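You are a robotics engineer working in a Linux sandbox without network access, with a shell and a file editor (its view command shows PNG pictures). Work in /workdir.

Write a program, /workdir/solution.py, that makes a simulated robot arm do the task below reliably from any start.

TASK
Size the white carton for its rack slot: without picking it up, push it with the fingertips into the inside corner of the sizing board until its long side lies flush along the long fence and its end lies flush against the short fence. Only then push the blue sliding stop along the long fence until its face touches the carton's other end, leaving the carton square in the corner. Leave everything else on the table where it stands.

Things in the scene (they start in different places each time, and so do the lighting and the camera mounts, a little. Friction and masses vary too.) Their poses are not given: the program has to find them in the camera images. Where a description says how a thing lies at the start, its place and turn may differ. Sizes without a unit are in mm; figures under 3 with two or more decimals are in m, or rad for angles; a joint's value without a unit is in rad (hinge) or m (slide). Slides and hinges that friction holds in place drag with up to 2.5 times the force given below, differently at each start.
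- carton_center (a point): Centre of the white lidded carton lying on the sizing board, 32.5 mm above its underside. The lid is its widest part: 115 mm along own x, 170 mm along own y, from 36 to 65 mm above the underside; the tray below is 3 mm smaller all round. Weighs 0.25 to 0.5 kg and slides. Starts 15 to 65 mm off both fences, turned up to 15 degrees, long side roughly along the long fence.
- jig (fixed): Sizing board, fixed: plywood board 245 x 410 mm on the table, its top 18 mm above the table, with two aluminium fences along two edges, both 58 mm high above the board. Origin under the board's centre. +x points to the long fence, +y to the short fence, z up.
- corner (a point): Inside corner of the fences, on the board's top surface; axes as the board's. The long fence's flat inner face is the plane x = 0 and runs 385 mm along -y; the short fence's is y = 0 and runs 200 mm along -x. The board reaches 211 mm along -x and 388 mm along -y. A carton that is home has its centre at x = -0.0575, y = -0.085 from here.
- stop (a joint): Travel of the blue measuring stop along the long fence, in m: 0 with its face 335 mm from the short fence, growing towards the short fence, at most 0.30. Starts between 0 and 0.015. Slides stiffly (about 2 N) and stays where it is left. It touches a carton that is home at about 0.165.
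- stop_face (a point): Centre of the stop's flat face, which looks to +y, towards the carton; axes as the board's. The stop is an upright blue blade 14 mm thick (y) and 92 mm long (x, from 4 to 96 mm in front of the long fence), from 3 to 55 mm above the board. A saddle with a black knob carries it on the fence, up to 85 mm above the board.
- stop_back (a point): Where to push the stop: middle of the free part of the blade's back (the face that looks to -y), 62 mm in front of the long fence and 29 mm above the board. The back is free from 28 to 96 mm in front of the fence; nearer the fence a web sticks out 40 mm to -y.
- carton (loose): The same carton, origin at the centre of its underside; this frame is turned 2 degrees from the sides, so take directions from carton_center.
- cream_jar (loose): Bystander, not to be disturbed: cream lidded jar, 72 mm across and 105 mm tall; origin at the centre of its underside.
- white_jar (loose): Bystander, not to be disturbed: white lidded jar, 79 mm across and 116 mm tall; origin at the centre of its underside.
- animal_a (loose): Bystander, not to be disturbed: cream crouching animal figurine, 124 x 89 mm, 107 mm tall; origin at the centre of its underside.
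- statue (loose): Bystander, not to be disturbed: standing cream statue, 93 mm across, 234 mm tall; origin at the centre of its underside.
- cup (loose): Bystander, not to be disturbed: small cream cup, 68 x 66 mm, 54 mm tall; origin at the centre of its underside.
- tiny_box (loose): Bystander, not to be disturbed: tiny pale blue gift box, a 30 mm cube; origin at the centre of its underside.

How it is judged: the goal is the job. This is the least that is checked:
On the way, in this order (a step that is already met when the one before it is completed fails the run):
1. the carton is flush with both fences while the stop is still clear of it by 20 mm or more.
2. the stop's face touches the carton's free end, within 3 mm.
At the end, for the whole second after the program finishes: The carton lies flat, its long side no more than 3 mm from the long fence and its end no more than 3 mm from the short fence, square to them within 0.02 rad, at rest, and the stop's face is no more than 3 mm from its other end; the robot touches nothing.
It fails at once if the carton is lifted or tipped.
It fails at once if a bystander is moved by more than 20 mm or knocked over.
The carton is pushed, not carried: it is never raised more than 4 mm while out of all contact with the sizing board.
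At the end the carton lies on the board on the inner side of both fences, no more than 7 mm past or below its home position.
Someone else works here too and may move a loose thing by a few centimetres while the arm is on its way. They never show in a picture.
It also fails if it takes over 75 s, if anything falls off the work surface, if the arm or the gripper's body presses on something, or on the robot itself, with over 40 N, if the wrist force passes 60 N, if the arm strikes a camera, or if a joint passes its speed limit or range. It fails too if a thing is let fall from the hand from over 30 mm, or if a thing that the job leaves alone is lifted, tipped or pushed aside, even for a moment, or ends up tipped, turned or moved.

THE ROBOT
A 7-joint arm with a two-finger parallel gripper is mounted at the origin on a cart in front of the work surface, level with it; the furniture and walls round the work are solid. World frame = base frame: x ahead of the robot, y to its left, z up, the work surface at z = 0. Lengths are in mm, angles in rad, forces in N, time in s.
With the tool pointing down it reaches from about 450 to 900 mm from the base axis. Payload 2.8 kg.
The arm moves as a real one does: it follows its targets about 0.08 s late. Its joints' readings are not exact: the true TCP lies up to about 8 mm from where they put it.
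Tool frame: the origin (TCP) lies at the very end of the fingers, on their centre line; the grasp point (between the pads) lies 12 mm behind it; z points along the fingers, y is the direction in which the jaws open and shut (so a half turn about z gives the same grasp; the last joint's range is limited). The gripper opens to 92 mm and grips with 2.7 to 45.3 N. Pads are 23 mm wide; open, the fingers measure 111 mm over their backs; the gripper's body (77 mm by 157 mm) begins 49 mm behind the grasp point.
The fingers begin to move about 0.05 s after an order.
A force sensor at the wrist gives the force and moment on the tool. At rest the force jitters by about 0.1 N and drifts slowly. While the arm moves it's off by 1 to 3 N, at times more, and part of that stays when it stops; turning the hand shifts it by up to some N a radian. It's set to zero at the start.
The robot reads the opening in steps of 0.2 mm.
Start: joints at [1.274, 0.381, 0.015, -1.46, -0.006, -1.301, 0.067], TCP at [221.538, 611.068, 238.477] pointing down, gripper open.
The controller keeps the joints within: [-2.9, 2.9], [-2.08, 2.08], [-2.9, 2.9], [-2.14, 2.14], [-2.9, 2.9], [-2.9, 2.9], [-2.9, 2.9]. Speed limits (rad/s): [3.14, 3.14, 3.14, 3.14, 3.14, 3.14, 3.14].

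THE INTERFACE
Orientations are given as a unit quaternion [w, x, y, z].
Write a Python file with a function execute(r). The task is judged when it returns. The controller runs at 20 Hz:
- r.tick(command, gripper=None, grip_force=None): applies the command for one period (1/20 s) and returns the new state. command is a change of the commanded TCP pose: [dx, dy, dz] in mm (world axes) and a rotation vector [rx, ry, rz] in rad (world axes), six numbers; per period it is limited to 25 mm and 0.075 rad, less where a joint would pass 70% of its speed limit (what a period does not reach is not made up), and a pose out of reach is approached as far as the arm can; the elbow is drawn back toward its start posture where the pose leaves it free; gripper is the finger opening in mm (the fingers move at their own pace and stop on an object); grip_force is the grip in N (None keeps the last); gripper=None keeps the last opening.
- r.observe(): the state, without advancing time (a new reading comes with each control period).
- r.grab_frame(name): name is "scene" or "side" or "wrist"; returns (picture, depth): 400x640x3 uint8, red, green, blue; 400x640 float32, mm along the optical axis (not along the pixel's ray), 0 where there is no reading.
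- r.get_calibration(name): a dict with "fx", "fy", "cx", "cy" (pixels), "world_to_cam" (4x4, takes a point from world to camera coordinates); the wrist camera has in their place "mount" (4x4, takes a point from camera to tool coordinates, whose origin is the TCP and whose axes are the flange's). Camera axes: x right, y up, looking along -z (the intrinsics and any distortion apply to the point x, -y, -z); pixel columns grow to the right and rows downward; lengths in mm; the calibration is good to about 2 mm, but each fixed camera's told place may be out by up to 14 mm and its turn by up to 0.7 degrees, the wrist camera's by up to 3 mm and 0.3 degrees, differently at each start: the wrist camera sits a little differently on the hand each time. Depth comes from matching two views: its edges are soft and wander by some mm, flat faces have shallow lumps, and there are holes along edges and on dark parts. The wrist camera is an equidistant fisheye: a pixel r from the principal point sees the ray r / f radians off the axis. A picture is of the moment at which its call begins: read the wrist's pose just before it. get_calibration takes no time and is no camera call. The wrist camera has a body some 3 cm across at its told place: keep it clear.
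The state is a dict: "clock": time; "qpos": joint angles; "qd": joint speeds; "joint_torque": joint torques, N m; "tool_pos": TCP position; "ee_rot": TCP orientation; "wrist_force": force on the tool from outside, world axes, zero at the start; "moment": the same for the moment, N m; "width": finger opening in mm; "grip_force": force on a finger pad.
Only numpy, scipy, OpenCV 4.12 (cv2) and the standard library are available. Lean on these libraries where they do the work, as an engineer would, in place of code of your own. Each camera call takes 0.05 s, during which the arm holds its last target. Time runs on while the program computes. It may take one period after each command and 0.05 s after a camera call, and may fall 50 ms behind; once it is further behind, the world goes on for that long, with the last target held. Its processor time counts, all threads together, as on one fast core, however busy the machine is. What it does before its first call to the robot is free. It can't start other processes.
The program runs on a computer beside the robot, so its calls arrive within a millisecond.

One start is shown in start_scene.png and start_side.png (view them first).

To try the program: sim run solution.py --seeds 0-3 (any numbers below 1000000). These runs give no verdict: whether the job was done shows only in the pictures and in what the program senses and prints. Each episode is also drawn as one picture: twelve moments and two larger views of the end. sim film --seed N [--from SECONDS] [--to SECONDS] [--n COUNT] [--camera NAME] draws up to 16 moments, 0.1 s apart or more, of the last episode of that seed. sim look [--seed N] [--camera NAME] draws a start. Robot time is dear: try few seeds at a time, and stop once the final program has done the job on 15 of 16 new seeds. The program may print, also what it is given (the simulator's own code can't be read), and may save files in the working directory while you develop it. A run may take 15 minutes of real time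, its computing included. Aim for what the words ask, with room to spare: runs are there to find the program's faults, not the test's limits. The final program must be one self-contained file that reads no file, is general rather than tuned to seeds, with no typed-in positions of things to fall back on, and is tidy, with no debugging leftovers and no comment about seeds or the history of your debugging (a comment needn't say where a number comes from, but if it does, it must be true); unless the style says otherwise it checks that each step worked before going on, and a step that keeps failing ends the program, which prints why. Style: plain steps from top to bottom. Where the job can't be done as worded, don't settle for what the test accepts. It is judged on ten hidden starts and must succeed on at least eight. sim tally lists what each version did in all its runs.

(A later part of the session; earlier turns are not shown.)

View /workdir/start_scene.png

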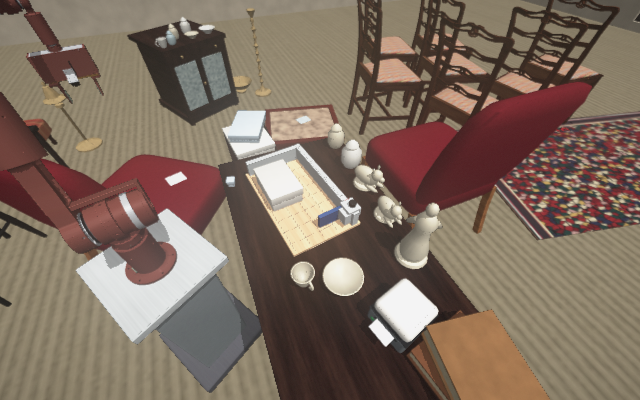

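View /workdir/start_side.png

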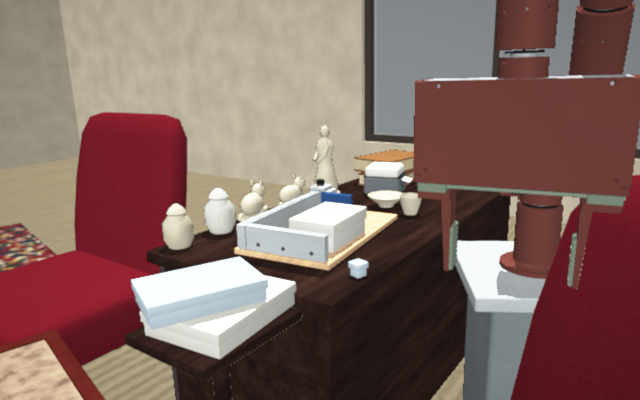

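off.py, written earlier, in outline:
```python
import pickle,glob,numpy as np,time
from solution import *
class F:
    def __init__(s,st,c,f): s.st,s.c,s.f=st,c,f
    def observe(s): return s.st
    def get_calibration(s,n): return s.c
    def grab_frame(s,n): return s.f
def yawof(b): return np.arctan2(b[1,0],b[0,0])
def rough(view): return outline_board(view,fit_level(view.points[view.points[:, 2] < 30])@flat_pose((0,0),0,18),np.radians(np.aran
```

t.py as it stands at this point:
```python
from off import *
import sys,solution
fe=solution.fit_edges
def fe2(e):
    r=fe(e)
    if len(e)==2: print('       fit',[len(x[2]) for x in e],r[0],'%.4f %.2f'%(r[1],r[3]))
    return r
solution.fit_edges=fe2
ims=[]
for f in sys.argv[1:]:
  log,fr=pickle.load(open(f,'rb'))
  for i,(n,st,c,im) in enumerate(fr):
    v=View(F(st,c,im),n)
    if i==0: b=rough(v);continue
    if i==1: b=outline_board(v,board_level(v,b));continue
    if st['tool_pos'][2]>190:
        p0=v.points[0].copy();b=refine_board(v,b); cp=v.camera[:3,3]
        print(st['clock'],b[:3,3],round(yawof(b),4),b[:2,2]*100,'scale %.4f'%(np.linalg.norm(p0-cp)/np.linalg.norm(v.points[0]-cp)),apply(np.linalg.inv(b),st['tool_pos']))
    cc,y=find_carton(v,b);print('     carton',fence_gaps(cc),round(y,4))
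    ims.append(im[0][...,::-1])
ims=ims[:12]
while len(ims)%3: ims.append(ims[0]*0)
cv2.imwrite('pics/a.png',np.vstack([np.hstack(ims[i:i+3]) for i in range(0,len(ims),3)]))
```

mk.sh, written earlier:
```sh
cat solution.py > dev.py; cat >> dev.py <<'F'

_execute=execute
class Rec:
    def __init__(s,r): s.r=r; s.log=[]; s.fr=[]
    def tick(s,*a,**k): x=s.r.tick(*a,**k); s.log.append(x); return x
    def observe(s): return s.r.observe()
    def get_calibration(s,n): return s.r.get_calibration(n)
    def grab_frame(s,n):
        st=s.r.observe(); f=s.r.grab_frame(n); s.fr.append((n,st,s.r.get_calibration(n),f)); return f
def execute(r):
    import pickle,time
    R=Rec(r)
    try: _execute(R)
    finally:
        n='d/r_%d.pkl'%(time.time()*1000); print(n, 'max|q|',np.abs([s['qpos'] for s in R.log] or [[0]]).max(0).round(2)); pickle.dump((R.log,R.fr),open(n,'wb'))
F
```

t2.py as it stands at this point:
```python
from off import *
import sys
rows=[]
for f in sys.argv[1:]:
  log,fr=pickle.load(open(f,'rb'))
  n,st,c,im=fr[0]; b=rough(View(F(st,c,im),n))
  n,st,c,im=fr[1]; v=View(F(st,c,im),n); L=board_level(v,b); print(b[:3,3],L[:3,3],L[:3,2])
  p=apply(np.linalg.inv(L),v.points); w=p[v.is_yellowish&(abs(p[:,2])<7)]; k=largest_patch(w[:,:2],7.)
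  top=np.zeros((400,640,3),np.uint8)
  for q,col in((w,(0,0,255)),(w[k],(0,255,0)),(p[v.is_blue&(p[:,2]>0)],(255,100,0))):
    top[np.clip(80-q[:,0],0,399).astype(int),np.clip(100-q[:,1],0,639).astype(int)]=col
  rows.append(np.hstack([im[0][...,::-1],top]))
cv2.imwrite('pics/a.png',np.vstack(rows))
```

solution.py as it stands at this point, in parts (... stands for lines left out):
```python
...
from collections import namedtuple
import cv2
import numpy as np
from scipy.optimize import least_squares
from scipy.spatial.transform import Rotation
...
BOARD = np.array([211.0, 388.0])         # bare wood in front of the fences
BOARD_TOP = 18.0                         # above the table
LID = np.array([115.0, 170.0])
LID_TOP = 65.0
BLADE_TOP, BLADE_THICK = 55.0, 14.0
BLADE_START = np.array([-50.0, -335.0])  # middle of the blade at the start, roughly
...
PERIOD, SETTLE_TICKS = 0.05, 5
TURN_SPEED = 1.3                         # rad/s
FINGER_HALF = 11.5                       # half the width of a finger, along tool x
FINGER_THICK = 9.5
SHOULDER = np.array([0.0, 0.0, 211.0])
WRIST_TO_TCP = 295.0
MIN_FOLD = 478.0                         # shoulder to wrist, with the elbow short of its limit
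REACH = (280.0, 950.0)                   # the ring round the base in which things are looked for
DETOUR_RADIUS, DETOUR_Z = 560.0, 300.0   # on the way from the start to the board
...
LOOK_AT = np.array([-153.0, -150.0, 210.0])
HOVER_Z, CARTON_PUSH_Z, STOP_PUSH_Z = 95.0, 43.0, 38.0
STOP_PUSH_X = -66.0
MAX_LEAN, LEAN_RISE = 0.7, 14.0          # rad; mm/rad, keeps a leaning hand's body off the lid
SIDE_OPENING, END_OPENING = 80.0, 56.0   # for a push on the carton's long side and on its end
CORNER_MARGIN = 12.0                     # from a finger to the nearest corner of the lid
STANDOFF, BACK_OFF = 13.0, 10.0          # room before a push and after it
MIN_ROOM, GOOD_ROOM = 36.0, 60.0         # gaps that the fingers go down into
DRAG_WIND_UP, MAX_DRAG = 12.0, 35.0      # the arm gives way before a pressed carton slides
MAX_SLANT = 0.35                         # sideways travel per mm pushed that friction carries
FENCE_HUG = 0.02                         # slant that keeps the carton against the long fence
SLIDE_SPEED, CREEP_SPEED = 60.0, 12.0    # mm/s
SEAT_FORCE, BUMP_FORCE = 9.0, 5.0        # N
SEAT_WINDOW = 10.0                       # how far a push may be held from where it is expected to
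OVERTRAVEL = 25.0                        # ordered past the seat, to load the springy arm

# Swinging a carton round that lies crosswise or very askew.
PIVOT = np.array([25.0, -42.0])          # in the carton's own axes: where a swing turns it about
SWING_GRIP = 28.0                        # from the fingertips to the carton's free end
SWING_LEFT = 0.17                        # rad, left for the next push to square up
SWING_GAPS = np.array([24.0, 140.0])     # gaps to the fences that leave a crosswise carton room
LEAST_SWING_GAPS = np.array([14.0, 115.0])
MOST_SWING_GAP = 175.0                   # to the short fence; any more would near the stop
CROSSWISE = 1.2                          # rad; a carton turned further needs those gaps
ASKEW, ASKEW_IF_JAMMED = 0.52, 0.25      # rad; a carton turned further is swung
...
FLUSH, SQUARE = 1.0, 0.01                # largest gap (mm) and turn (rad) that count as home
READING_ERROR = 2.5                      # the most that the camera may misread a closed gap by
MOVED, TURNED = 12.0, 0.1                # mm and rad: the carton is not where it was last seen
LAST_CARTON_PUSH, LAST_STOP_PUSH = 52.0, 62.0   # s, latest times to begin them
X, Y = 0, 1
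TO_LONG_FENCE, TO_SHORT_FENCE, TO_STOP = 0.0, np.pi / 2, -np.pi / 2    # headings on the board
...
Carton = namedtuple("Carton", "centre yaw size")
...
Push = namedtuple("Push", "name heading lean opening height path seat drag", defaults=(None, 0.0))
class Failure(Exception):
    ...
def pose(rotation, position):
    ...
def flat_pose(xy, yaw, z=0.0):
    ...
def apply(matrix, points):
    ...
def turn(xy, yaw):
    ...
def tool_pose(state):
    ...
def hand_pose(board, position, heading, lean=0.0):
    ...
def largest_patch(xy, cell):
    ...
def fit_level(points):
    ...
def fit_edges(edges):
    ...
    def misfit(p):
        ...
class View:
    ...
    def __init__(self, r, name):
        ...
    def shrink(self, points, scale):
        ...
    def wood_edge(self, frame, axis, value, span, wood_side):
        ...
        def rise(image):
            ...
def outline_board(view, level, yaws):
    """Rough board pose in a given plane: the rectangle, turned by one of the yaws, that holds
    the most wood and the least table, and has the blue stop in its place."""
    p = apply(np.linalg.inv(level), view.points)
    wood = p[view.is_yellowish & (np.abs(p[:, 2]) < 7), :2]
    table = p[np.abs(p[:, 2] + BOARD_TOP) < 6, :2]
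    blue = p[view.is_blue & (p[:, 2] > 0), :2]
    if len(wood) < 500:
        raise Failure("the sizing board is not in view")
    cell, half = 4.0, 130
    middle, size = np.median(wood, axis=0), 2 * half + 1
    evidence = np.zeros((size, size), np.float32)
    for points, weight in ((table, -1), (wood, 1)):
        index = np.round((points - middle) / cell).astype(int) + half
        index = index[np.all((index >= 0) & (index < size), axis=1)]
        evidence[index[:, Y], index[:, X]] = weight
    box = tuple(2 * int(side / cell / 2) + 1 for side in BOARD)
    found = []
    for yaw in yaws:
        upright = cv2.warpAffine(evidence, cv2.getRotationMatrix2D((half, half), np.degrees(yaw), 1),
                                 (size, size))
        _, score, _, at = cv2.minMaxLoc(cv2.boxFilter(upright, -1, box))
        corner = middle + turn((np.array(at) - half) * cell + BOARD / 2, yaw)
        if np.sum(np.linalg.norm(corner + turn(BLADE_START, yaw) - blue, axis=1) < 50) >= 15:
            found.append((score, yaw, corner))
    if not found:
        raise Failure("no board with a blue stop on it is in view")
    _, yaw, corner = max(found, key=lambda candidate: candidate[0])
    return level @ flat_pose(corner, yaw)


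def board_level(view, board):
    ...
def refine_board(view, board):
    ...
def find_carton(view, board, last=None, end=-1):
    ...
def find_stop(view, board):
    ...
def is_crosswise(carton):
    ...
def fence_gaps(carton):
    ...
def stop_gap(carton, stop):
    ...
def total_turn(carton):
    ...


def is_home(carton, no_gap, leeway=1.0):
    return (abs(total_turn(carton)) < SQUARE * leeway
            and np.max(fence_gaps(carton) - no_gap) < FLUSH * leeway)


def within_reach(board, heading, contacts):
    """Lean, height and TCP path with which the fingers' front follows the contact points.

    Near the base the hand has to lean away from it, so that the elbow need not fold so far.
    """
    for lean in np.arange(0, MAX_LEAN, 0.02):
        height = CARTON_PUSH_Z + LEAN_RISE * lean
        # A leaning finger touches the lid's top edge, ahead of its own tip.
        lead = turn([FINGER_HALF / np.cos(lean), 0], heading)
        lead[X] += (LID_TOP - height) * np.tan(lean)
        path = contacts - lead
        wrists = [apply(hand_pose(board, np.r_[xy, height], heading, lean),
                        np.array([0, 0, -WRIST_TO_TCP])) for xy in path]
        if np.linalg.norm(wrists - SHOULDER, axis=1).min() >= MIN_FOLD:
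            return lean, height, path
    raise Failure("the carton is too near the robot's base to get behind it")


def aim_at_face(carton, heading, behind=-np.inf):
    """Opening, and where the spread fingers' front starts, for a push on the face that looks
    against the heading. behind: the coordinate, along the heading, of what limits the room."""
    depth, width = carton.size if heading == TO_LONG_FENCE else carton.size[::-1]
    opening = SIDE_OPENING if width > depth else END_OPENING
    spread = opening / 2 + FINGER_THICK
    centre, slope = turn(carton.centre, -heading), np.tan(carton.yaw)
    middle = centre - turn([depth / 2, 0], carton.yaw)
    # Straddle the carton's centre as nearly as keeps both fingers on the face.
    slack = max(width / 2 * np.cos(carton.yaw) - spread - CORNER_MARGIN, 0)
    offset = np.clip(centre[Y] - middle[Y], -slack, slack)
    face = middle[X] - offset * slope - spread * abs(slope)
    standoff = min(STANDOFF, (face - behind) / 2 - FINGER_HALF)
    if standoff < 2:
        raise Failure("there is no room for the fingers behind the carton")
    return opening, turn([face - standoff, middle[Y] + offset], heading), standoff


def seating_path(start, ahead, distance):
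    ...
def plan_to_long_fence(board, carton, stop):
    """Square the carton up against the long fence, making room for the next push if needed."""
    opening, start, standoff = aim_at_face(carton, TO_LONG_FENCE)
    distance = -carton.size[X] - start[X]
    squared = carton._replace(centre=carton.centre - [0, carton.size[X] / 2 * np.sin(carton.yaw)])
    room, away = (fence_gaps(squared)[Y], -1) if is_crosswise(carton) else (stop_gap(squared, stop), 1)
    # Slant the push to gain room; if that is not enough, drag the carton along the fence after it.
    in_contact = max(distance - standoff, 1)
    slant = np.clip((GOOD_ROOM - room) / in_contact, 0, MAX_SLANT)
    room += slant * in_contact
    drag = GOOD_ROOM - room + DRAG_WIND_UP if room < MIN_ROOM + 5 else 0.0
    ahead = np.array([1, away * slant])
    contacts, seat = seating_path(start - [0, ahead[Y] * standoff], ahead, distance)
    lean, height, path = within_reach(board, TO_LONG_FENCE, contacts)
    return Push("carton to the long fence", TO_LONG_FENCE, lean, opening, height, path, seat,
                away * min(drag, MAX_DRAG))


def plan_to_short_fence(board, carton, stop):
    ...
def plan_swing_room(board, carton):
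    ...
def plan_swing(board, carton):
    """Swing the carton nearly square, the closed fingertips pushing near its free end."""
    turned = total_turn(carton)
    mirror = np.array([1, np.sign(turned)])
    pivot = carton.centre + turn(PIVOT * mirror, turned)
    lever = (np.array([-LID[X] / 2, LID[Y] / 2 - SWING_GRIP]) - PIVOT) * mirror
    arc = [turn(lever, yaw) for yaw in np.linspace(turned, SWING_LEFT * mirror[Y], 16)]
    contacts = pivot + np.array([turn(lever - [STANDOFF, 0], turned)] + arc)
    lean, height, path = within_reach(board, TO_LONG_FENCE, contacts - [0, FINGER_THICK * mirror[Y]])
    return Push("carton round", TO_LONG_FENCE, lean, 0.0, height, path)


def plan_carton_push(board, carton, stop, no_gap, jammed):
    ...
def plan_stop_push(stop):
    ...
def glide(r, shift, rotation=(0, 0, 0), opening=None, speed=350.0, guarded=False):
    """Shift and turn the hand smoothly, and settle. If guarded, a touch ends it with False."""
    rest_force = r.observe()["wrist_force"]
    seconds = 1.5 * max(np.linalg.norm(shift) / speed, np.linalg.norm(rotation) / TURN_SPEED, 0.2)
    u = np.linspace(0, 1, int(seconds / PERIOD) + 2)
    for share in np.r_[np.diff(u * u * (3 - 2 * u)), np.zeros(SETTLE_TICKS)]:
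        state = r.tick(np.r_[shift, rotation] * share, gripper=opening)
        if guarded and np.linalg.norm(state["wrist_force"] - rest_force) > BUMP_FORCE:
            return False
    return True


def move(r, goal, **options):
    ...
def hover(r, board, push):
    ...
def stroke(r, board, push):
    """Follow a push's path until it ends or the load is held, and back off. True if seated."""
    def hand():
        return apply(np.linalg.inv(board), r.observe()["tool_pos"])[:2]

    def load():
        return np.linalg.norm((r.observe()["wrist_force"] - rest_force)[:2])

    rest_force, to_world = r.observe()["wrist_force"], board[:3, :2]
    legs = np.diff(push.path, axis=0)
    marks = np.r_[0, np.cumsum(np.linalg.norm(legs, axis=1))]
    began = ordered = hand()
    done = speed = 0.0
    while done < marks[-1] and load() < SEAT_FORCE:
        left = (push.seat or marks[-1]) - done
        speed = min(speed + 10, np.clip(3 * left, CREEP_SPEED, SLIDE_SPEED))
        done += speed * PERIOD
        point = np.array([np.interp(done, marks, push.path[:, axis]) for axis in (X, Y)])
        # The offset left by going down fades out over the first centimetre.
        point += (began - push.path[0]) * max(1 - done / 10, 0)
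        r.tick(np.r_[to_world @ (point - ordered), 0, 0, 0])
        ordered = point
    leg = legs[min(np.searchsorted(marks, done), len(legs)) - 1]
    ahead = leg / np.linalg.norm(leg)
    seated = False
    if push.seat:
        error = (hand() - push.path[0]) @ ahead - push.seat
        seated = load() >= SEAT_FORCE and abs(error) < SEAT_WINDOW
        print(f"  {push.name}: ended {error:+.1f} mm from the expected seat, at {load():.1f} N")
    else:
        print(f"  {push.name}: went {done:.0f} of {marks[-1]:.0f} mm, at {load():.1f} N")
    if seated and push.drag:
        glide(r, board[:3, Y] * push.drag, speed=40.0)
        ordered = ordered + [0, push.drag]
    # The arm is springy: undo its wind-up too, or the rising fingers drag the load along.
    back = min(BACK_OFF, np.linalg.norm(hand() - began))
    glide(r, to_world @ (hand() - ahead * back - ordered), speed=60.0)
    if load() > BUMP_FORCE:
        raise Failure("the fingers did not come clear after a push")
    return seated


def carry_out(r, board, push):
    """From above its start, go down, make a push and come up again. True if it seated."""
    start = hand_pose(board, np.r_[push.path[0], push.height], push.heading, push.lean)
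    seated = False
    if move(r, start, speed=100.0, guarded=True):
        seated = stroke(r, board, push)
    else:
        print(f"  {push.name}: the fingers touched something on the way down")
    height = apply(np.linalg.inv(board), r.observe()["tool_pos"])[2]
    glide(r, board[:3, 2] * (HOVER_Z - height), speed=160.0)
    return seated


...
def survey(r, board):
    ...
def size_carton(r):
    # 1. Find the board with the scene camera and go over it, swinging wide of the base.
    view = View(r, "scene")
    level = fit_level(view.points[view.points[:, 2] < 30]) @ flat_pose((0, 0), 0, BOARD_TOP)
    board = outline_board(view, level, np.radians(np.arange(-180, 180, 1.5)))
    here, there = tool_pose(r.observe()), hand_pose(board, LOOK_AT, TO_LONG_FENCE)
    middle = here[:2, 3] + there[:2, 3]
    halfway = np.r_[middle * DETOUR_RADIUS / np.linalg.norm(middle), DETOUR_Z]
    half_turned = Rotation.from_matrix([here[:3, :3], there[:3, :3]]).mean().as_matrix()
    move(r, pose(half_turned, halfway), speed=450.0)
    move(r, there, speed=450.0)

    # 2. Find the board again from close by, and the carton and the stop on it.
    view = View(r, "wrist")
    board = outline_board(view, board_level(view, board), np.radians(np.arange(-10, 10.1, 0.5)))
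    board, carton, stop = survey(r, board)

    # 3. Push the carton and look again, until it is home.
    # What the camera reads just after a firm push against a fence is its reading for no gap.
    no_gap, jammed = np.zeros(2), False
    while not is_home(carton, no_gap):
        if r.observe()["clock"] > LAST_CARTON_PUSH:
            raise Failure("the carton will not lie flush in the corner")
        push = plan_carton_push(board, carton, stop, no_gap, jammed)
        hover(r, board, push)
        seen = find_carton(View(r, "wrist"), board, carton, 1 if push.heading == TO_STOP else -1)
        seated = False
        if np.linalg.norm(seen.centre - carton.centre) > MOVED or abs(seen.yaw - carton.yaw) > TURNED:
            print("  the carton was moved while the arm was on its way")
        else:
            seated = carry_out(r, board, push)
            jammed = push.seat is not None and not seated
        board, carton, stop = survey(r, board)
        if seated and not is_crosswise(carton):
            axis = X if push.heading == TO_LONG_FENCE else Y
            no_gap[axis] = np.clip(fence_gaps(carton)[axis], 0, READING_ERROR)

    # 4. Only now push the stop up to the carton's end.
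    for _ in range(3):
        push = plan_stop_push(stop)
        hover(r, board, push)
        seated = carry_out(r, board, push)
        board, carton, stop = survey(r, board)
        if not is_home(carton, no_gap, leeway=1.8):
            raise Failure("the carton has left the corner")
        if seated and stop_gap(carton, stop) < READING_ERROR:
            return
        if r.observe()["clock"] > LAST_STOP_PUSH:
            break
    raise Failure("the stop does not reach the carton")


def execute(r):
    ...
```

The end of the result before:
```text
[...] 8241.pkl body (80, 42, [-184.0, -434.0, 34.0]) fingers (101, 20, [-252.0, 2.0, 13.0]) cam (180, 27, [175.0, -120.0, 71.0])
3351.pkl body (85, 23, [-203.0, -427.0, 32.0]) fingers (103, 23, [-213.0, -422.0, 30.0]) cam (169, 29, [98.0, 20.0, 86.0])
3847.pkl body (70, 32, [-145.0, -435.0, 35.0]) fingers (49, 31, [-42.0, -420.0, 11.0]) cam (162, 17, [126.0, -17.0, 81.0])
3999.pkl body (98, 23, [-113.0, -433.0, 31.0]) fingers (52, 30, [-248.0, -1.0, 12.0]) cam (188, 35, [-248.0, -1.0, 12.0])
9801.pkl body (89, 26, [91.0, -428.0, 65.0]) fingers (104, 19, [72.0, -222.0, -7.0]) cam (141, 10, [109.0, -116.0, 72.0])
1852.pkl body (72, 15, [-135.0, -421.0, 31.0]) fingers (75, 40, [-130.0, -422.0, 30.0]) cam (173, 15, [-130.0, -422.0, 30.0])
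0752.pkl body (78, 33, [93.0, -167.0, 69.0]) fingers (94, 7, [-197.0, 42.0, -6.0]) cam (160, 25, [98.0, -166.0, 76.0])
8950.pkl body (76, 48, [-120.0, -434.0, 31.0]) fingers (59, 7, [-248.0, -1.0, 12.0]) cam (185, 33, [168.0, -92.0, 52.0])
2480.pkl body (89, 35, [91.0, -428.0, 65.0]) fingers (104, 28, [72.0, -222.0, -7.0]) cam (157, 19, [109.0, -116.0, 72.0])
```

```bash
cd /workdir; python3 - <<'E'
s=open('solution.py').read()
def rep(a,b):
    global s
    assert s.count(a)==1,a
    s=s.replace(a,b)
rep('''BUMP_FORCE:
            return False
''','''BUMP_FORCE:
            r.tick(np.r_[-RECOIL * shift / np.linalg.norm(shift), 0, 0, 0])
            return False
''')
rep("speed=100.0, guarded","speed=DESCENT_SPEED, guarded")
rep("SLIDE_SPEED, CREEP_SPEED = 60.0, 12.0    # mm/s\n","SLIDE_SPEED, CREEP_SPEED = 60.0, 12.0    # mm/s\nDESCENT_SPEED, RECOIL = 65.0, 10.0       # mm/s; mm, taken back at once after a touch\n")
rep('''    room, away = (fence_gaps(squared)[Y], -1) if is_crosswise(carton) else (stop_gap(squared, stop), 1)
''','''    if is_crosswise(carton):
        room, away = fence_gaps(squared)[Y], -1
    else:
        room, away = stop_gap(squared, stop), 1
''')
rep('''        upright = cv2.warpAffine(evidence, cv2.getRotationMatrix2D((half, half), np.degrees(yaw), 1),
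                                 (size, size))
''','''        unturn = cv2.getRotationMatrix2D((half, half), np.degrees(yaw), 1)
        upright = cv2.warpAffine(evidence, unturn, (size, size))
''')
rep('''    lean, height, path = within_reach(board, TO_LONG_FENCE, contacts - [0, FINGER_THICK * mirror[Y]])
''','''    contacts[:, Y] -= FINGER_THICK * mirror[Y]      # it is the fingers' corner that touches
    lean, height, path = within_reach(board, TO_LONG_FENCE, contacts)
''')
rep('''        if np.linalg.norm(seen.centre - carton.centre) > MOVED or abs(seen.yaw - carton.yaw) > TURNED:
''','''        if has_moved(carton, seen):
''')
rep('''def within_reach(''','''def has_moved(before, now):
    return np.linalg.norm(now.centre - before.centre) > MOVED or abs(now.yaw - before.yaw) > TURNED


def within_reach(''')
rep('''    """Opening, and where the spread fingers' front starts, for a push on the face that looks
    against the heading. behind: the coordinate, along the heading, of what limits the room."""''','''    """Opening, starting place of the spread fingers' front, and its standoff, for a push along
    a heading. behind: the coordinate, along the heading, of whatever limits the room."""''')
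open('solution.py','w').write(s)
E
awk 'length>100' solution.py; sh mk.sh; cp dev.py dev2.py; cat >> dev2.py <<'E'
_fc=find_carton; N=[0]; LAST_CARTON_PUSH=7
def find_carton(view,board,last=None,end=-1):
    c=_fc(view,board,last,end); N[0]+=1
    return c._replace(centre=c.centre+[32,0]) if N[0] in (1,2) else c
E
sim run dev2.py --seeds 66; sim run solution.py --seeds 1000-1007
```

```text
seed 66: ran (9.03 s, 0.43 s of it while the program computed)
  peaks (forces smoothed over 0.04 s; joint_speed as a share of its limit): {'wrist_N': 23.97, 'joint_speed': 0.21}
  printed:
    4.4 s: carton 29.2 mm from the long fence, 113.3 mm from the short one, 43.7 mm from the stop, turned 0.374 rad
      carton to the long fence: the fingers touched something on the way down
    7.7 s: carton 61.4 mm from the long fence, 113.5 mm from the short one, 43.5 mm from the stop, turned 0.376 rad
    Stopped: the carton will not lie flush in the corner.
    d/r_1799222286157.pkl max|q| [1.27 0.38 0.52 2.03 0.14 1.38 0.33]
seed 66 drawn, picture: /workdir/pics/film_89_66.png
1 run
seed 1000: ran (32.37 s, 0.17 s of it while the program computed)
  peaks (forces smoothed over 0.04 s; joint_speed as a share of its limit): {'wrist_N': 13.31, 'joint_speed': 0.54}
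  printed:
    4.3 s: carton 61.9 mm from the long fence, 49.1 mm from the short one, 106.9 mm from the stop, turned 0.002 rad
      carton to the long fence: ended -2.5 mm from the expected seat, at 9.1 N
    10.9 s: carton 0.4 mm from the long fence, 48.5 mm from the short one, 107.2 mm from the stop, turned -0.002 rad
      carton to the short fence: ended -1.6 mm from the expected seat, at 9.3 N
    20.3 s: carton 0.5 mm from the long fence, 0.5 mm from the short one, 154.9 mm from the stop, turned 0.001 rad
      stop to the carton: ended -1.6 mm from the expected seat, at 9.1 N
    31.1 s: carton 0.5 mm from the long fence, 0.4 mm from the short one, -0.5 mm from the stop, turned 0.001 rad
    Done: the carton is square in the corner and the stop touches its end.
seed 1001: ran (33.01 s, 0.16 s of it while the program computed)
  peaks (forces smoothed over 0.04 s; joint_speed as a share of its limit): {'wrist_N': 14.21, 'joint_speed': 0.55}
  printed:
    4.1 s: carton 55.9 mm from the long fence, 75.3 mm from the short one, 86.6 mm from the stop, turned 0.051 rad
      carton to the long fence: ended +0.3 mm from the expected seat, at 9.7 N
    10.8 s: carton 0.2 mm from the long fence, 78.0 mm from the short one, 83.6 mm from the stop, turned -0.002 rad
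      carton to the short fence: ended +0.2 mm from the expected seat, at 9.0 N
    20.5 s: carton 0.6 mm from the long fence, 0.8 mm from the short one, 160.9 mm from the stop, turned 0.002 rad
      stop to the carton: ended +0.3 mm from the expected seat, at 9.0 N
    31.7 s: carton 0.5 mm from the long fence, 0.4 mm from the short one, -0.2 mm from the stop, turned 0.001 rad
    Done: the carton is square in the corner and the stop touches its end.
seed 1002: ran (32.97 s, 0.17 s of it while the program computed)
  peaks (forces smoothed over 0.04 s; joint_speed as a share of its limit): {'wrist_N': 12.34, 'joint_speed': 0.56}
  printed:
    4.1 s: carton 65.7 mm from the long fence, 79.1 mm from the short one, 73.3 mm from the stop, turned -0.223 rad
      carton to the long fence: ended +0.6 mm from the expected seat, at 9.6 N
    11.1 s: carton 0.6 mm from the long fence, 64.5 mm from the short one, 87.5 mm from the stop, turned -0.002 rad
      carton to the short fence: ended -1.7 mm from the expected seat, at 9.4 N
    20.8 s: carton 0.6 mm from the long fence, 0.4 mm from the short one, 151.9 mm from the stop, turned -0.003 rad
      stop to the carton: ended -1.5 mm from the expected seat, at 9.3 N
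    31.7 s: carton 0.6 mm from the long fence, 0.9 mm from the short one, -1.1 mm from the stop, turned -0.005 rad
    Done: the carton is square in the corner and the stop touches its end.
seed 1003: ran (31.57 s, 0.12 s of it while the program computed)
  peaks (forces smoothed over 0.04 s; joint_speed as a share of its limit): {'wrist_N': 13.78, 'joint_speed': 0.52}
  printed:
    4.3 s: carton 39.0 mm from the long fence, 25.1 mm from the short one, 124.2 mm from the stop, turned 0.017 rad
      carton to the long fence: ended -0.8 mm from the expected seat, at 9.9 N
    10.6 s: carton 0.6 mm from the long fence, 25.9 mm from the short one, 123.9 mm from the stop, turned 0.001 rad
      carton to the short fence: ended -2.4 mm from the expected seat, at 9.6 N
    19.5 s: carton 0.6 mm from the long fence, 1.9 mm from the short one, 147.8 mm from the stop, turned -0.000 rad
      stop to the carton: ended -1.8 mm from the expected seat, at 9.4 N
    30.3 s: carton 0.8 mm from the long fence, 1.0 mm from the short one, -1.1 mm from the stop, turned 0.000 rad
    Done: the carton is square in the corner and the stop touches its end.
seed 1004: ran (31.93 s, 0.08 s of it while the program computed)
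  peaks (forces smoothed over 0.04 s; joint_speed as a share of its limit): {'wrist_N': 14.09, 'joint_speed': 0.58}
  printed:
    4.1 s: carton 43.7 mm from the long fence, 21.9 mm from the short one, 138.0 mm from the stop, turned -0.003 rad
      carton to the long fence: ended +1.3 mm from the expected seat, at 10.1 N
    10.7 s: carton 0.7 mm from the long fence, 21.7 mm from the short one, 138.1 mm from the stop, turned 0.000 rad
      carton to the short fence: ended -1.3 mm from the expected seat, at 9.5 N
    19.6 s: carton 0.7 mm from the long fence, 0.3 mm from the short one, 159.3 mm from the stop, turned 0.002 rad
      stop to the carton: ended -1.2 mm from the expected seat, at 9.9 N
    30.6 s: carton 0.9 mm from the long fence, 0.3 mm from the short one, -0.3 mm from the stop, turned 0.002 rad
    Done: the carton is square in the corner and the stop touches its end.
seed 1005: ran (31.36 s, 0.16 s of it while the program computed)
  peaks (forces smoothed over 0.04 s; joint_speed as a share of its limit): {'wrist_N': 11.29, 'joint_speed': 0.67}
  printed:
    4.2 s: carton 36.4 mm from the long fence, 17.9 mm from the short one, 135.1 mm from the stop, turned -0.038 rad
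      carton to the long fence: ended -2.3 mm from the expected seat, at 9.7 N
    10.3 s: carton 0.5 mm from the long fence, 16.7 mm from the short one, 136.5 mm from the stop, turned 0.001 rad
      carton to the short fence: ended -1.7 mm from the expected seat, at 9.7 N
    19.0 s: carton 0.2 mm from the long fence, 0.7 mm from the short one, 152.5 mm from the stop, turned 0.001 rad
      stop to the carton: ended -1.9 mm from the expected seat, at 9.9 N
    30.1 s: carton 0.3 mm from the long fence, 0.8 mm from the short one, -0.8 mm from the stop, turned -0.003 rad
    Done: the carton is square in the corner and the stop touches its end.
seed 1006: ran (32.11 s, 0.11 s of it while the program computed)
  peaks (forces smoothed over 0.04 s; joint_speed as a share of its limit): {'wrist_N': 13.97, 'joint_speed': 0.54}
  printed:
    4.2 s: carton 45.8 mm from the long fence, 65.1 mm from the short one, 89.2 mm from the stop, turned 0.165 rad
      carton to the long fence: ended -4.0 mm from the expected seat, at 9.5 N
    10.5 s: carton 0.5 mm from the long fence, 75.5 mm from the short one, 78.9 mm from the stop, turned 0.000 rad
      carton to the short fence: ended -2.9 mm from the expected seat, at 9.4 N
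    20.0 s: carton 0.6 mm from the long fence, 0.7 mm from the short one, 153.5 mm from the stop, turned -0.000 rad
      stop to the carton: ended -2.9 mm from the expected seat, at 9.2 N
    30.8 s: carton 0.8 mm from the long fence, 0.6 mm from the short one, -0.3 mm from the stop, turned -0.001 rad
    Done: the carton is square in the corner and the stop touches its end.
seed 1007: ran (31.91 s, 0.11 s of it while the program computed)
  peaks (forces smoothed over 0.04 s; joint_speed as a share of its limit): {'wrist_N': 10.7, 'joint_speed': 0.58}
  printed:
    4.3 s: carton 59.5 mm from the long fence, 26.4 mm from the short one, 132.2 mm from the stop, turned 0.141 rad
      carton to the long fence: ended -3.5 mm from the expected seat, at 9.0 N
    10.8 s: carton 0.4 mm from the long fence, 35.2 mm from the short one, 123.1 mm from the stop, turned -0.001 rad
      carton to the short fence: ended -2.9 mm from the expected seat, at 9.2 N
    19.8 s: carton 0.5 mm from the long fence, 0.2 mm from the short one, 157.9 mm from the stop, turned 0.002 rad
      stop to the carton: ended -2.5 mm from the expected seat, at 9.6 N
    30.6 s: carton 0.6 mm from the long fence, 0.2 mm from the short one, -0.5 mm from the stop, turned 0.002 rad
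    Done: the carton is square in the corner and the stop touches its end.
seed 1000 drawn, picture: /workdir/pics/film_97_1000.png
seed 1001 drawn, picture: /workdir/pics/film_97_1001.png
seed 1002 drawn, picture: /workdir/pics/film_97_1002.png
seed 1003 drawn, picture: /workdir/pics/film_97_1003.png
seed 1004 drawn, picture: /workdir/pics/film_97_1004.png
seed 1005 drawn, picture: /workdir/pics/film_97_1005.png
seed 1006 drawn, picture: /workdir/pics/film_97_1006.png
seed 1007 drawn, picture: /workdir/pics/film_97_1007.png
8 run
```

```bash
cd /workdir; sim run solution.py --seeds 1008-1015 | tee out2.txt | grep -v drawn; python3 - <<'E'
import cv2,glob,numpy as np
ims=[]
for s in range(1000,1016):
    I=cv2.imread(glob.glob('pics/film_*_%d.png'%s)[0]); J=I[675:1025,60:560].copy(); cv2.putText(J,str(s),(5,20),0,.7,(0,255,255),2); ims.append(J)
cv2.imwrite('pics/a.png',np.vstack([np.hstack(ims[i:i+4]) for i in range(0,16,4)]))
E
```

View /workdir/pics/a.png

```text
seed 1008: ran (31.69 s, 0.19 s of it while the program computed)
  peaks (forces smoothed over 0.04 s; joint_speed as a share of its limit): {'wrist_N': 11.56, 'joint_speed': 0.65}
  printed:
    4.3 s: carton 30.8 mm from the long fence, 21.7 mm from the short one, 138.0 mm from the stop, turned -0.273 rad
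      carton to the long fence: ended +0.8 mm from the expected seat, at 9.7 N
    10.9 s: carton 0.2 mm from the long fence, 5.3 mm from the short one, 154.4 mm from the stop, turned 0.000 rad
      carton to the short fence: ended -3.0 mm from the expected seat, at 9.1 N
    19.2 s: carton 0.4 mm from the long fence, 0.5 mm from the short one, 159.2 mm from the stop, turned -0.000 rad
      stop to the carton: ended -3.3 mm from the expected seat, at 9.3 N
    30.4 s: carton 0.3 mm from the long fence, 0.4 mm from the short one, -0.9 mm from the stop, turned -0.001 rad
    Done: the carton is square in the corner and the stop touches its end.
seed 1009: ran (37.26 s, 0.16 s of it while the program computed)
  peaks (forces smoothed over 0.04 s; joint_speed as a share of its limit): {'wrist_N': 14.48, 'joint_speed': 0.54}
  printed:
    4.2 s: carton 36.6 mm from the long fence, 28.4 mm from the short one, 136.7 mm from the stop, turned -0.036 rad
      carton to the long fence: ended -0.2 mm from the expected seat, at 10.4 N
    10.6 s: carton 3.3 mm from the long fence, 26.3 mm from the short one, 138.8 mm from the stop, turned 0.001 rad
      carton to the short fence: ended -3.4 mm from the expected seat, at 9.0 N
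    19.2 s: carton 3.6 mm from the long fence, 0.3 mm from the short one, 164.5 mm from the stop, turned 0.003 rad
      carton to the long fence: ended -0.7 mm from the expected seat, at 10.1 N
    25.1 s: carton 3.5 mm from the long fence, 0.2 mm from the short one, 164.8 mm from the stop, turned 0.000 rad
      stop to the carton: ended -3.1 mm from the expected seat, at 9.6 N
    36.0 s: carton 3.7 mm from the long fence, 0.2 mm from the short one, -0.2 mm from the stop, turned 0.003 rad
    Done: the carton is square in the corner and the stop touches its end.
seed 1010: ran (32.52 s, 0.12 s of it while the program computed)
  peaks (forces smoothed over 0.04 s; joint_speed as a share of its limit): {'wrist_N': 14.64, 'joint_speed': 0.53}
  printed:
    4.1 s: carton 64.8 mm from the long fence, 38.2 mm from the short one, 125.7 mm from the stop, turned -0.266 rad
      carton to the long fence: ended -1.6 mm from the expected seat, at 10.1 N
    11.1 s: carton 0.3 mm from the long fence, 21.5 mm from the short one, 140.6 mm from the stop, turned 0.003 rad
      carton to the short fence: ended -0.5 mm from the expected seat, at 9.1 N
    20.0 s: carton 0.3 mm from the long fence, -0.1 mm from the short one, 163.1 mm from the stop, turned 0.002 rad
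      stop to the carton: ended -0.1 mm from the expected seat, at 9.2 N
    31.2 s: carton 0.4 mm from the long fence, 0.2 mm from the short one, -0.9 mm from the stop, turned 0.003 rad
    Done: the carton is square in the corner and the stop touches its end.
seed 1011: ran (32.27 s, 0.17 s of it while the program computed)
  peaks (forces smoothed over 0.04 s; joint_speed as a share of its limit): {'wrist_N': 11.34, 'joint_speed': 0.61}
  printed:
    4.2 s: carton 60.5 mm from the long fence, 35.0 mm from the short one, 115.7 mm from the stop, turned 0.204 rad
      carton to the long fence: ended +0.4 mm from the expected seat, at 10.0 N
    11.0 s: carton 0.5 mm from the long fence, 47.2 mm from the short one, 102.0 mm from the stop, turned -0.000 rad
      carton to the short fence: ended -2.3 mm from the expected seat, at 9.2 N
    20.1 s: carton 0.2 mm from the long fence, 1.2 mm from the short one, 149.2 mm from the stop, turned 0.002 rad
      stop to the carton: ended -2.7 mm from the expected seat, at 9.9 N
    31.0 s: carton 0.9 mm from the long fence, 0.1 mm from the short one, -0.3 mm from the stop, turned 0.005 rad
    Done: the carton is square in the corner and the stop touches its end.
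seed 1012: ran (31.35 s, 0.1 s of it while the program computed)
  peaks (forces smoothed over 0.04 s; joint_speed as a share of its limit): {'wrist_N': 14.49, 'joint_speed': 0.53}
  printed:
    4.2 s: carton 47.8 mm from the long fence, 26.6 mm from the short one, 122.5 mm from the stop, turned -0.217 rad
      carton to the long fence: ended +0.0 mm from the expected seat, at 10.0 N
    11.0 s: carton 0.1 mm from the long fence, 12.2 mm from the short one, 136.7 mm from the stop, turned -0.003 rad
      carton to the short fence: ended -4.0 mm from the expected seat, at 9.4 N
    19.6 s: carton 0.3 mm from the long fence, 0.7 mm from the short one, 148.3 mm from the stop, turned 0.001 rad
      stop to the carton: ended -4.1 mm from the expected seat, at 10.1 N
    30.1 s: carton 0.4 mm from the long fence, -0.2 mm from the short one, 0.1 mm from the stop, turned 0.001 rad
    Done: the carton is square in the corner and the stop touches its end.
seed 1013: ran (33.49 s, 0.14 s of it while the program computed)
  peaks (forces smoothed over 0.04 s; joint_speed as a share of its limit): {'wrist_N': 11.47, 'joint_speed': 0.6}
  printed:
    4.0 s: carton 53.7 mm from the long fence, 78.1 mm from the short one, 73.4 mm from the stop, turned 0.307 rad
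      carton to the long fence: ended +0.8 mm from the expected seat, at 9.7 N
    11.0 s: carton 0.4 mm from the long fence, 94.8 mm from the short one, 57.3 mm from the stop, turned -0.004 rad
      carton to the short fence: ended -3.3 mm from the expected seat, at 9.5 N
    20.9 s: carton 0.1 mm from the long fence, 0.5 mm from the short one, 151.1 mm from the stop, turned -0.002 rad
      stop to the carton: ended -3.5 mm from the expected seat, at 9.7 N
    32.2 s: carton 0.2 mm from the long fence, 0.4 mm from the short one, -0.7 mm from the stop, turned -0.001 rad
    Done: the carton is square in the corner and the stop touches its end.
seed 1014: ran (32.41 s, 0.16 s of it while the program computed)
  peaks (forces smoothed over 0.04 s; joint_speed as a share of its limit): {'wrist_N': 12.55, 'joint_speed': 0.55}
  printed:
    4.4 s: carton 50.8 mm from the long fence, 35.4 mm from the short one, 120.1 mm from the stop, turned 0.124 rad
      carton to the long fence: ended +0.2 mm from the expected seat, at 9.5 N
    11.1 s: carton 0.6 mm from the long fence, 42.8 mm from the short one, 112.6 mm from the stop, turned -0.001 rad
      carton to the short fence: ended -1.5 mm from the expected seat, at 9.6 N
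    20.4 s: carton 0.4 mm from the long fence, 0.4 mm from the short one, 155.1 mm from the stop, turned -0.001 rad
      stop to the carton: ended -1.5 mm from the expected seat, at 9.2 N
    31.1 s: carton 0.5 mm from the long fence, 0.6 mm from the short one, -0.6 mm from the stop, turned -0.002 rad
    Done: the carton is square in the corner and the stop touches its end.
seed 1015: ran (33.93 s, 0.23 s of it while the program computed)
  peaks (forces smoothed over 0.04 s; joint_speed as a share of its limit): {'wrist_N': 12.69, 'joint_speed': 0.57}
  printed:
    4.3 s: carton 55.8 mm from the long fence, 84.5 mm from the short one, 74.9 mm from the stop, turned 0.142 rad
      carton to the long fence: ended -0.9 mm from the expected seat, at 10.2 N
    11.0 s: carton -0.2 mm from the long fence, 93.2 mm from the short one, 66.4 mm from the stop, turned 0.002 rad
      carton to the short fence: ended +2.4 mm from the expected seat, at 9.1 N
    21.4 s: carton -0.6 mm from the long fence, -1.5 mm from the short one, 161.0 mm from the stop, turned 0.001 rad
      stop to the carton: ended +3.0 mm from the expected seat, at 9.1 N
    32.6 s: carton -0.2 mm from the long fence, -1.2 mm from the short one, -0.3 mm from the stop, turned 0.005 rad
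    Done: the carton is square in the corner and the stop touches its end.
8 run
```

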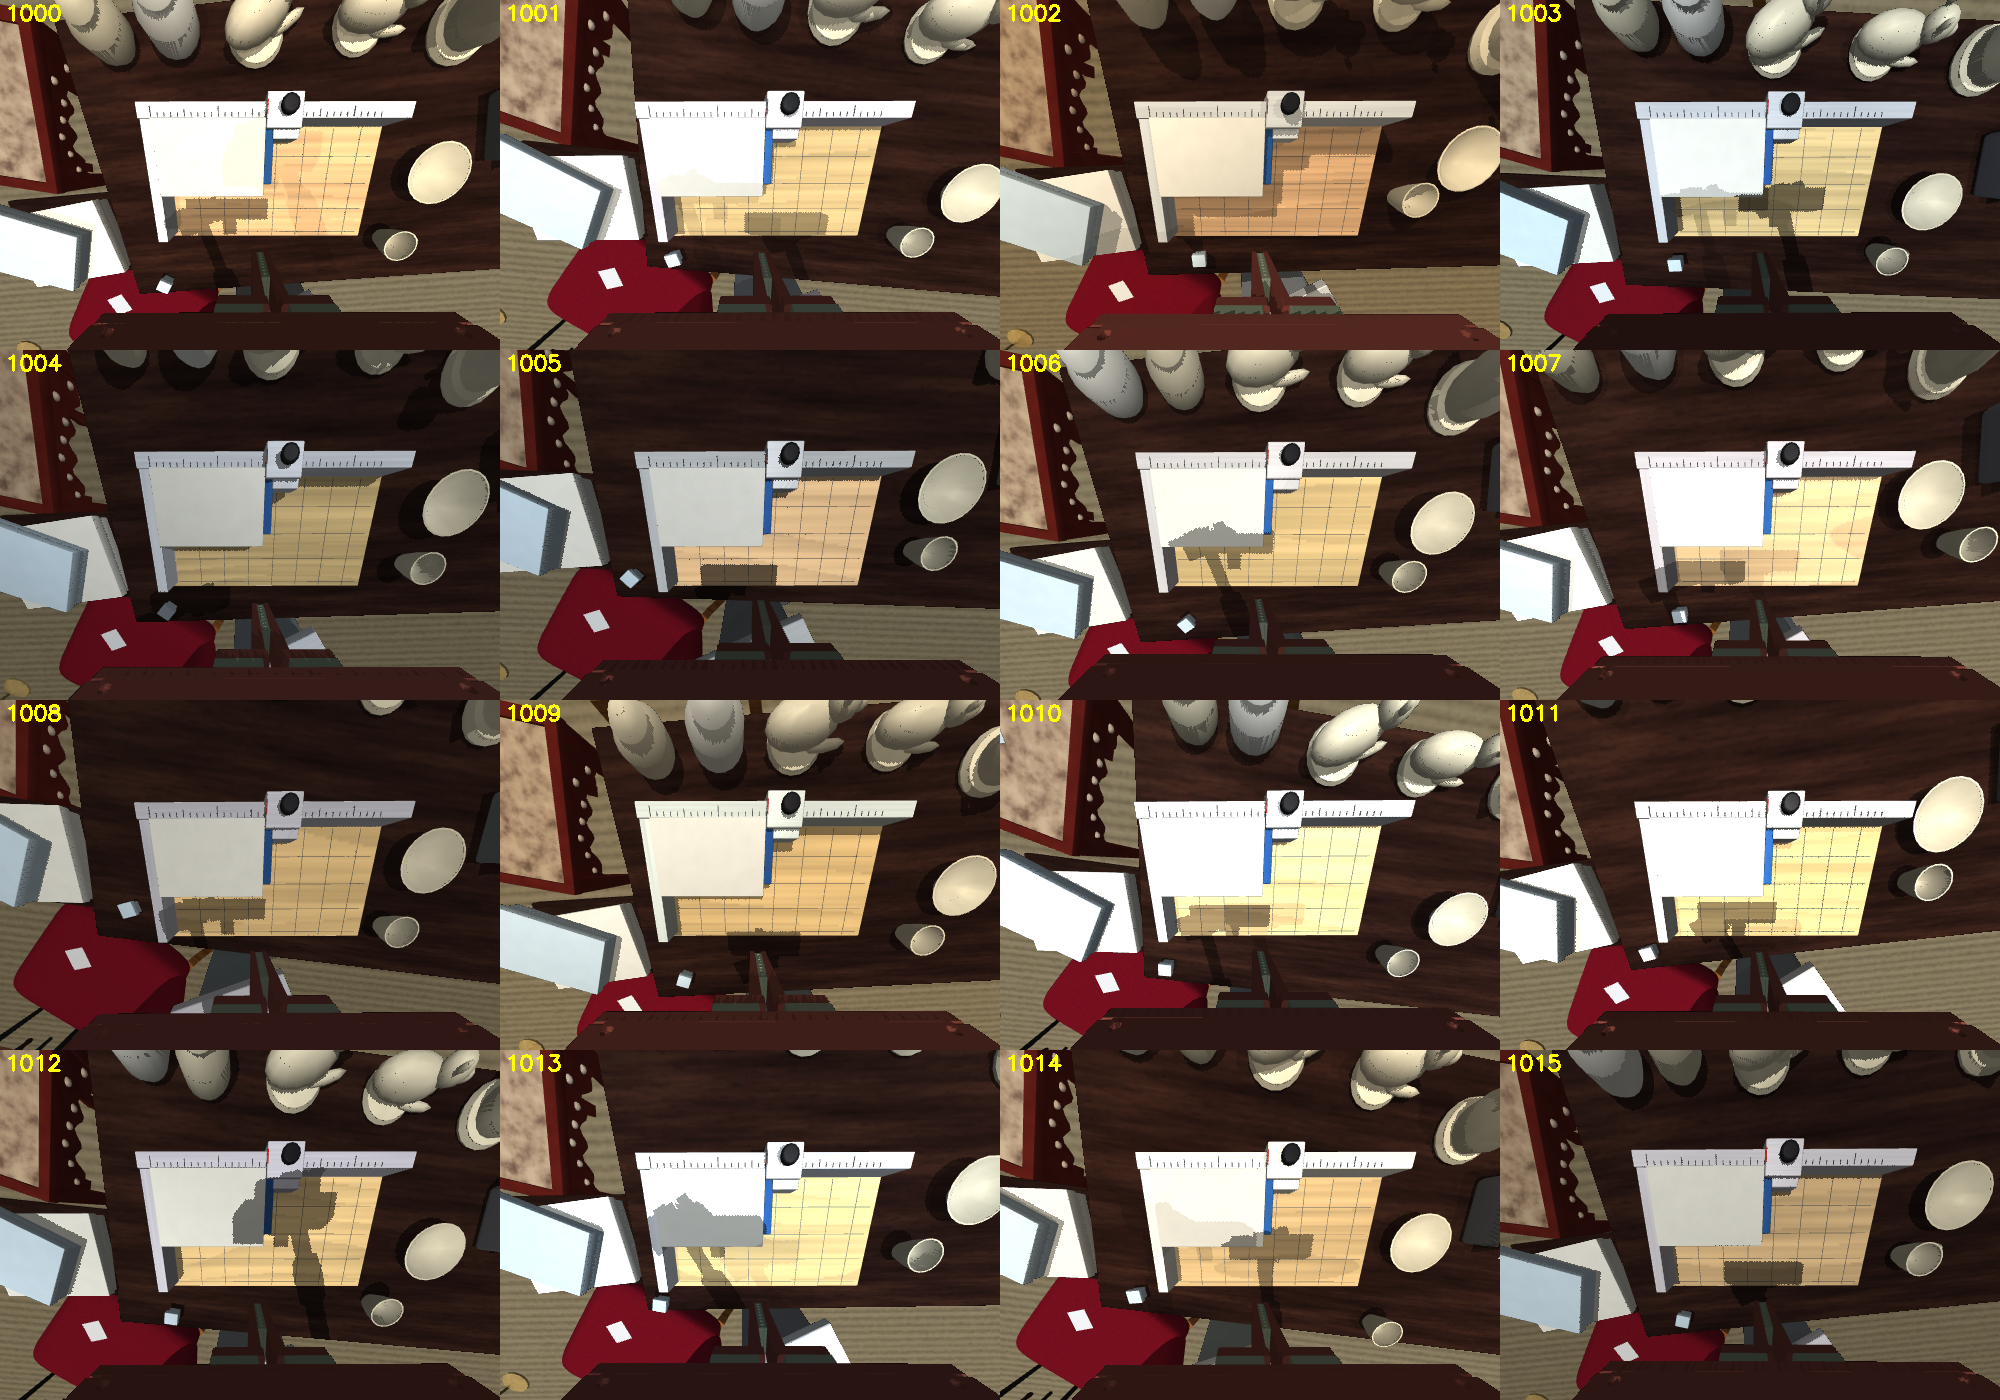

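```bash
cd /workdir; cp dev.py dev2.py; echo "LAST_CARTON_PUSH=7" >> dev2.py; sim run dev2.py --seeds 1009 | grep -E "carton|pkl"; cat > t.py <<'E'
from off import *
f=sorted(glob.glob('d/r_*.pkl'))[-1]
log,fr=pickle.load(open(f,'rb')); b=boards(fr)[2]
n,st,c,im=fr[-1]; v=View(F(st,c,im),n); b=refine_board(v,b); print(fence_gaps(find_carton(v,b)))
I=im[0]; print(np.c_[np.arange(140,162),I[140:162,290],v.yellow[140:162,290],v.yellow_ratio[140:162,290]*100])
cv2.imwrite('pics/a.png',cv2.resize(I[0:240,160:480,::-1],None,fx=4,fy=4,interpolation=cv2.INTER_NEAREST))
E
python3 t.py
```

View /workdir/pics/a.png

```text
    4.3 s: carton 36.6 mm from the long fence, 28.3 mm from the short one, 136.7 mm from the stop, turned -0.035 rad
      carton to the long fence: ended -0.3 mm from the expected seat, at 9.3 N
    10.8 s: carton 3.1 mm from the long fence, 26.3 mm from the short one, 138.6 mm from the stop, turned 0.002 rad
    Stopped: the carton will not lie flush in the corner.
    d/r_1799222713159.pkl max|q| [1.27 0.38 0.51 2.   0.13 1.37 0.44]
[ 3.1 26.3]
[[140.  242.  239.  228.   11.    2.2]
 [141.  242.  239.  230.    9.    1.8]
 [142.  243.  240.  230.   10.    2. ]
 [143.  242.  240.  229.   11.    2.2]
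 [144.  243.  241.  230.   11.    2.2]
 [145.  242.  240.  229.   11.    2.2]
 [146.  242.  240.  229.   11.    2.2]
 [147.  242.  240.  228.   12.    2.4]
 [148.  241.  240.  228.   12.    2.4]
 [149.  241.  240.  229.   11.    2.2]
 [150.  241.  239.  228.   11.    2.2]
 [151.  239.  239.  225.   14.    2.8]
 [152.  236.  233.  218.   15.    3.1]
 [153.  210.  203.  182.   21.    5.1]
 [154.  156.  144.  112.   32.   11.2]
 [155.  131.  108.   66.   42.   20.6]
 [156.  141.  114.   65.   49.   23.4]
 [157.  174.  141.   81.   60.   23.8]
 [158.  206.  171.   98.   73.   24.4]
 [159.  223.  186.  110.   76.   23.3]
 [160.  228.  190.  112.   78.   23.5]
 [161.  229.  196.  113.   83.   24.5]]
```

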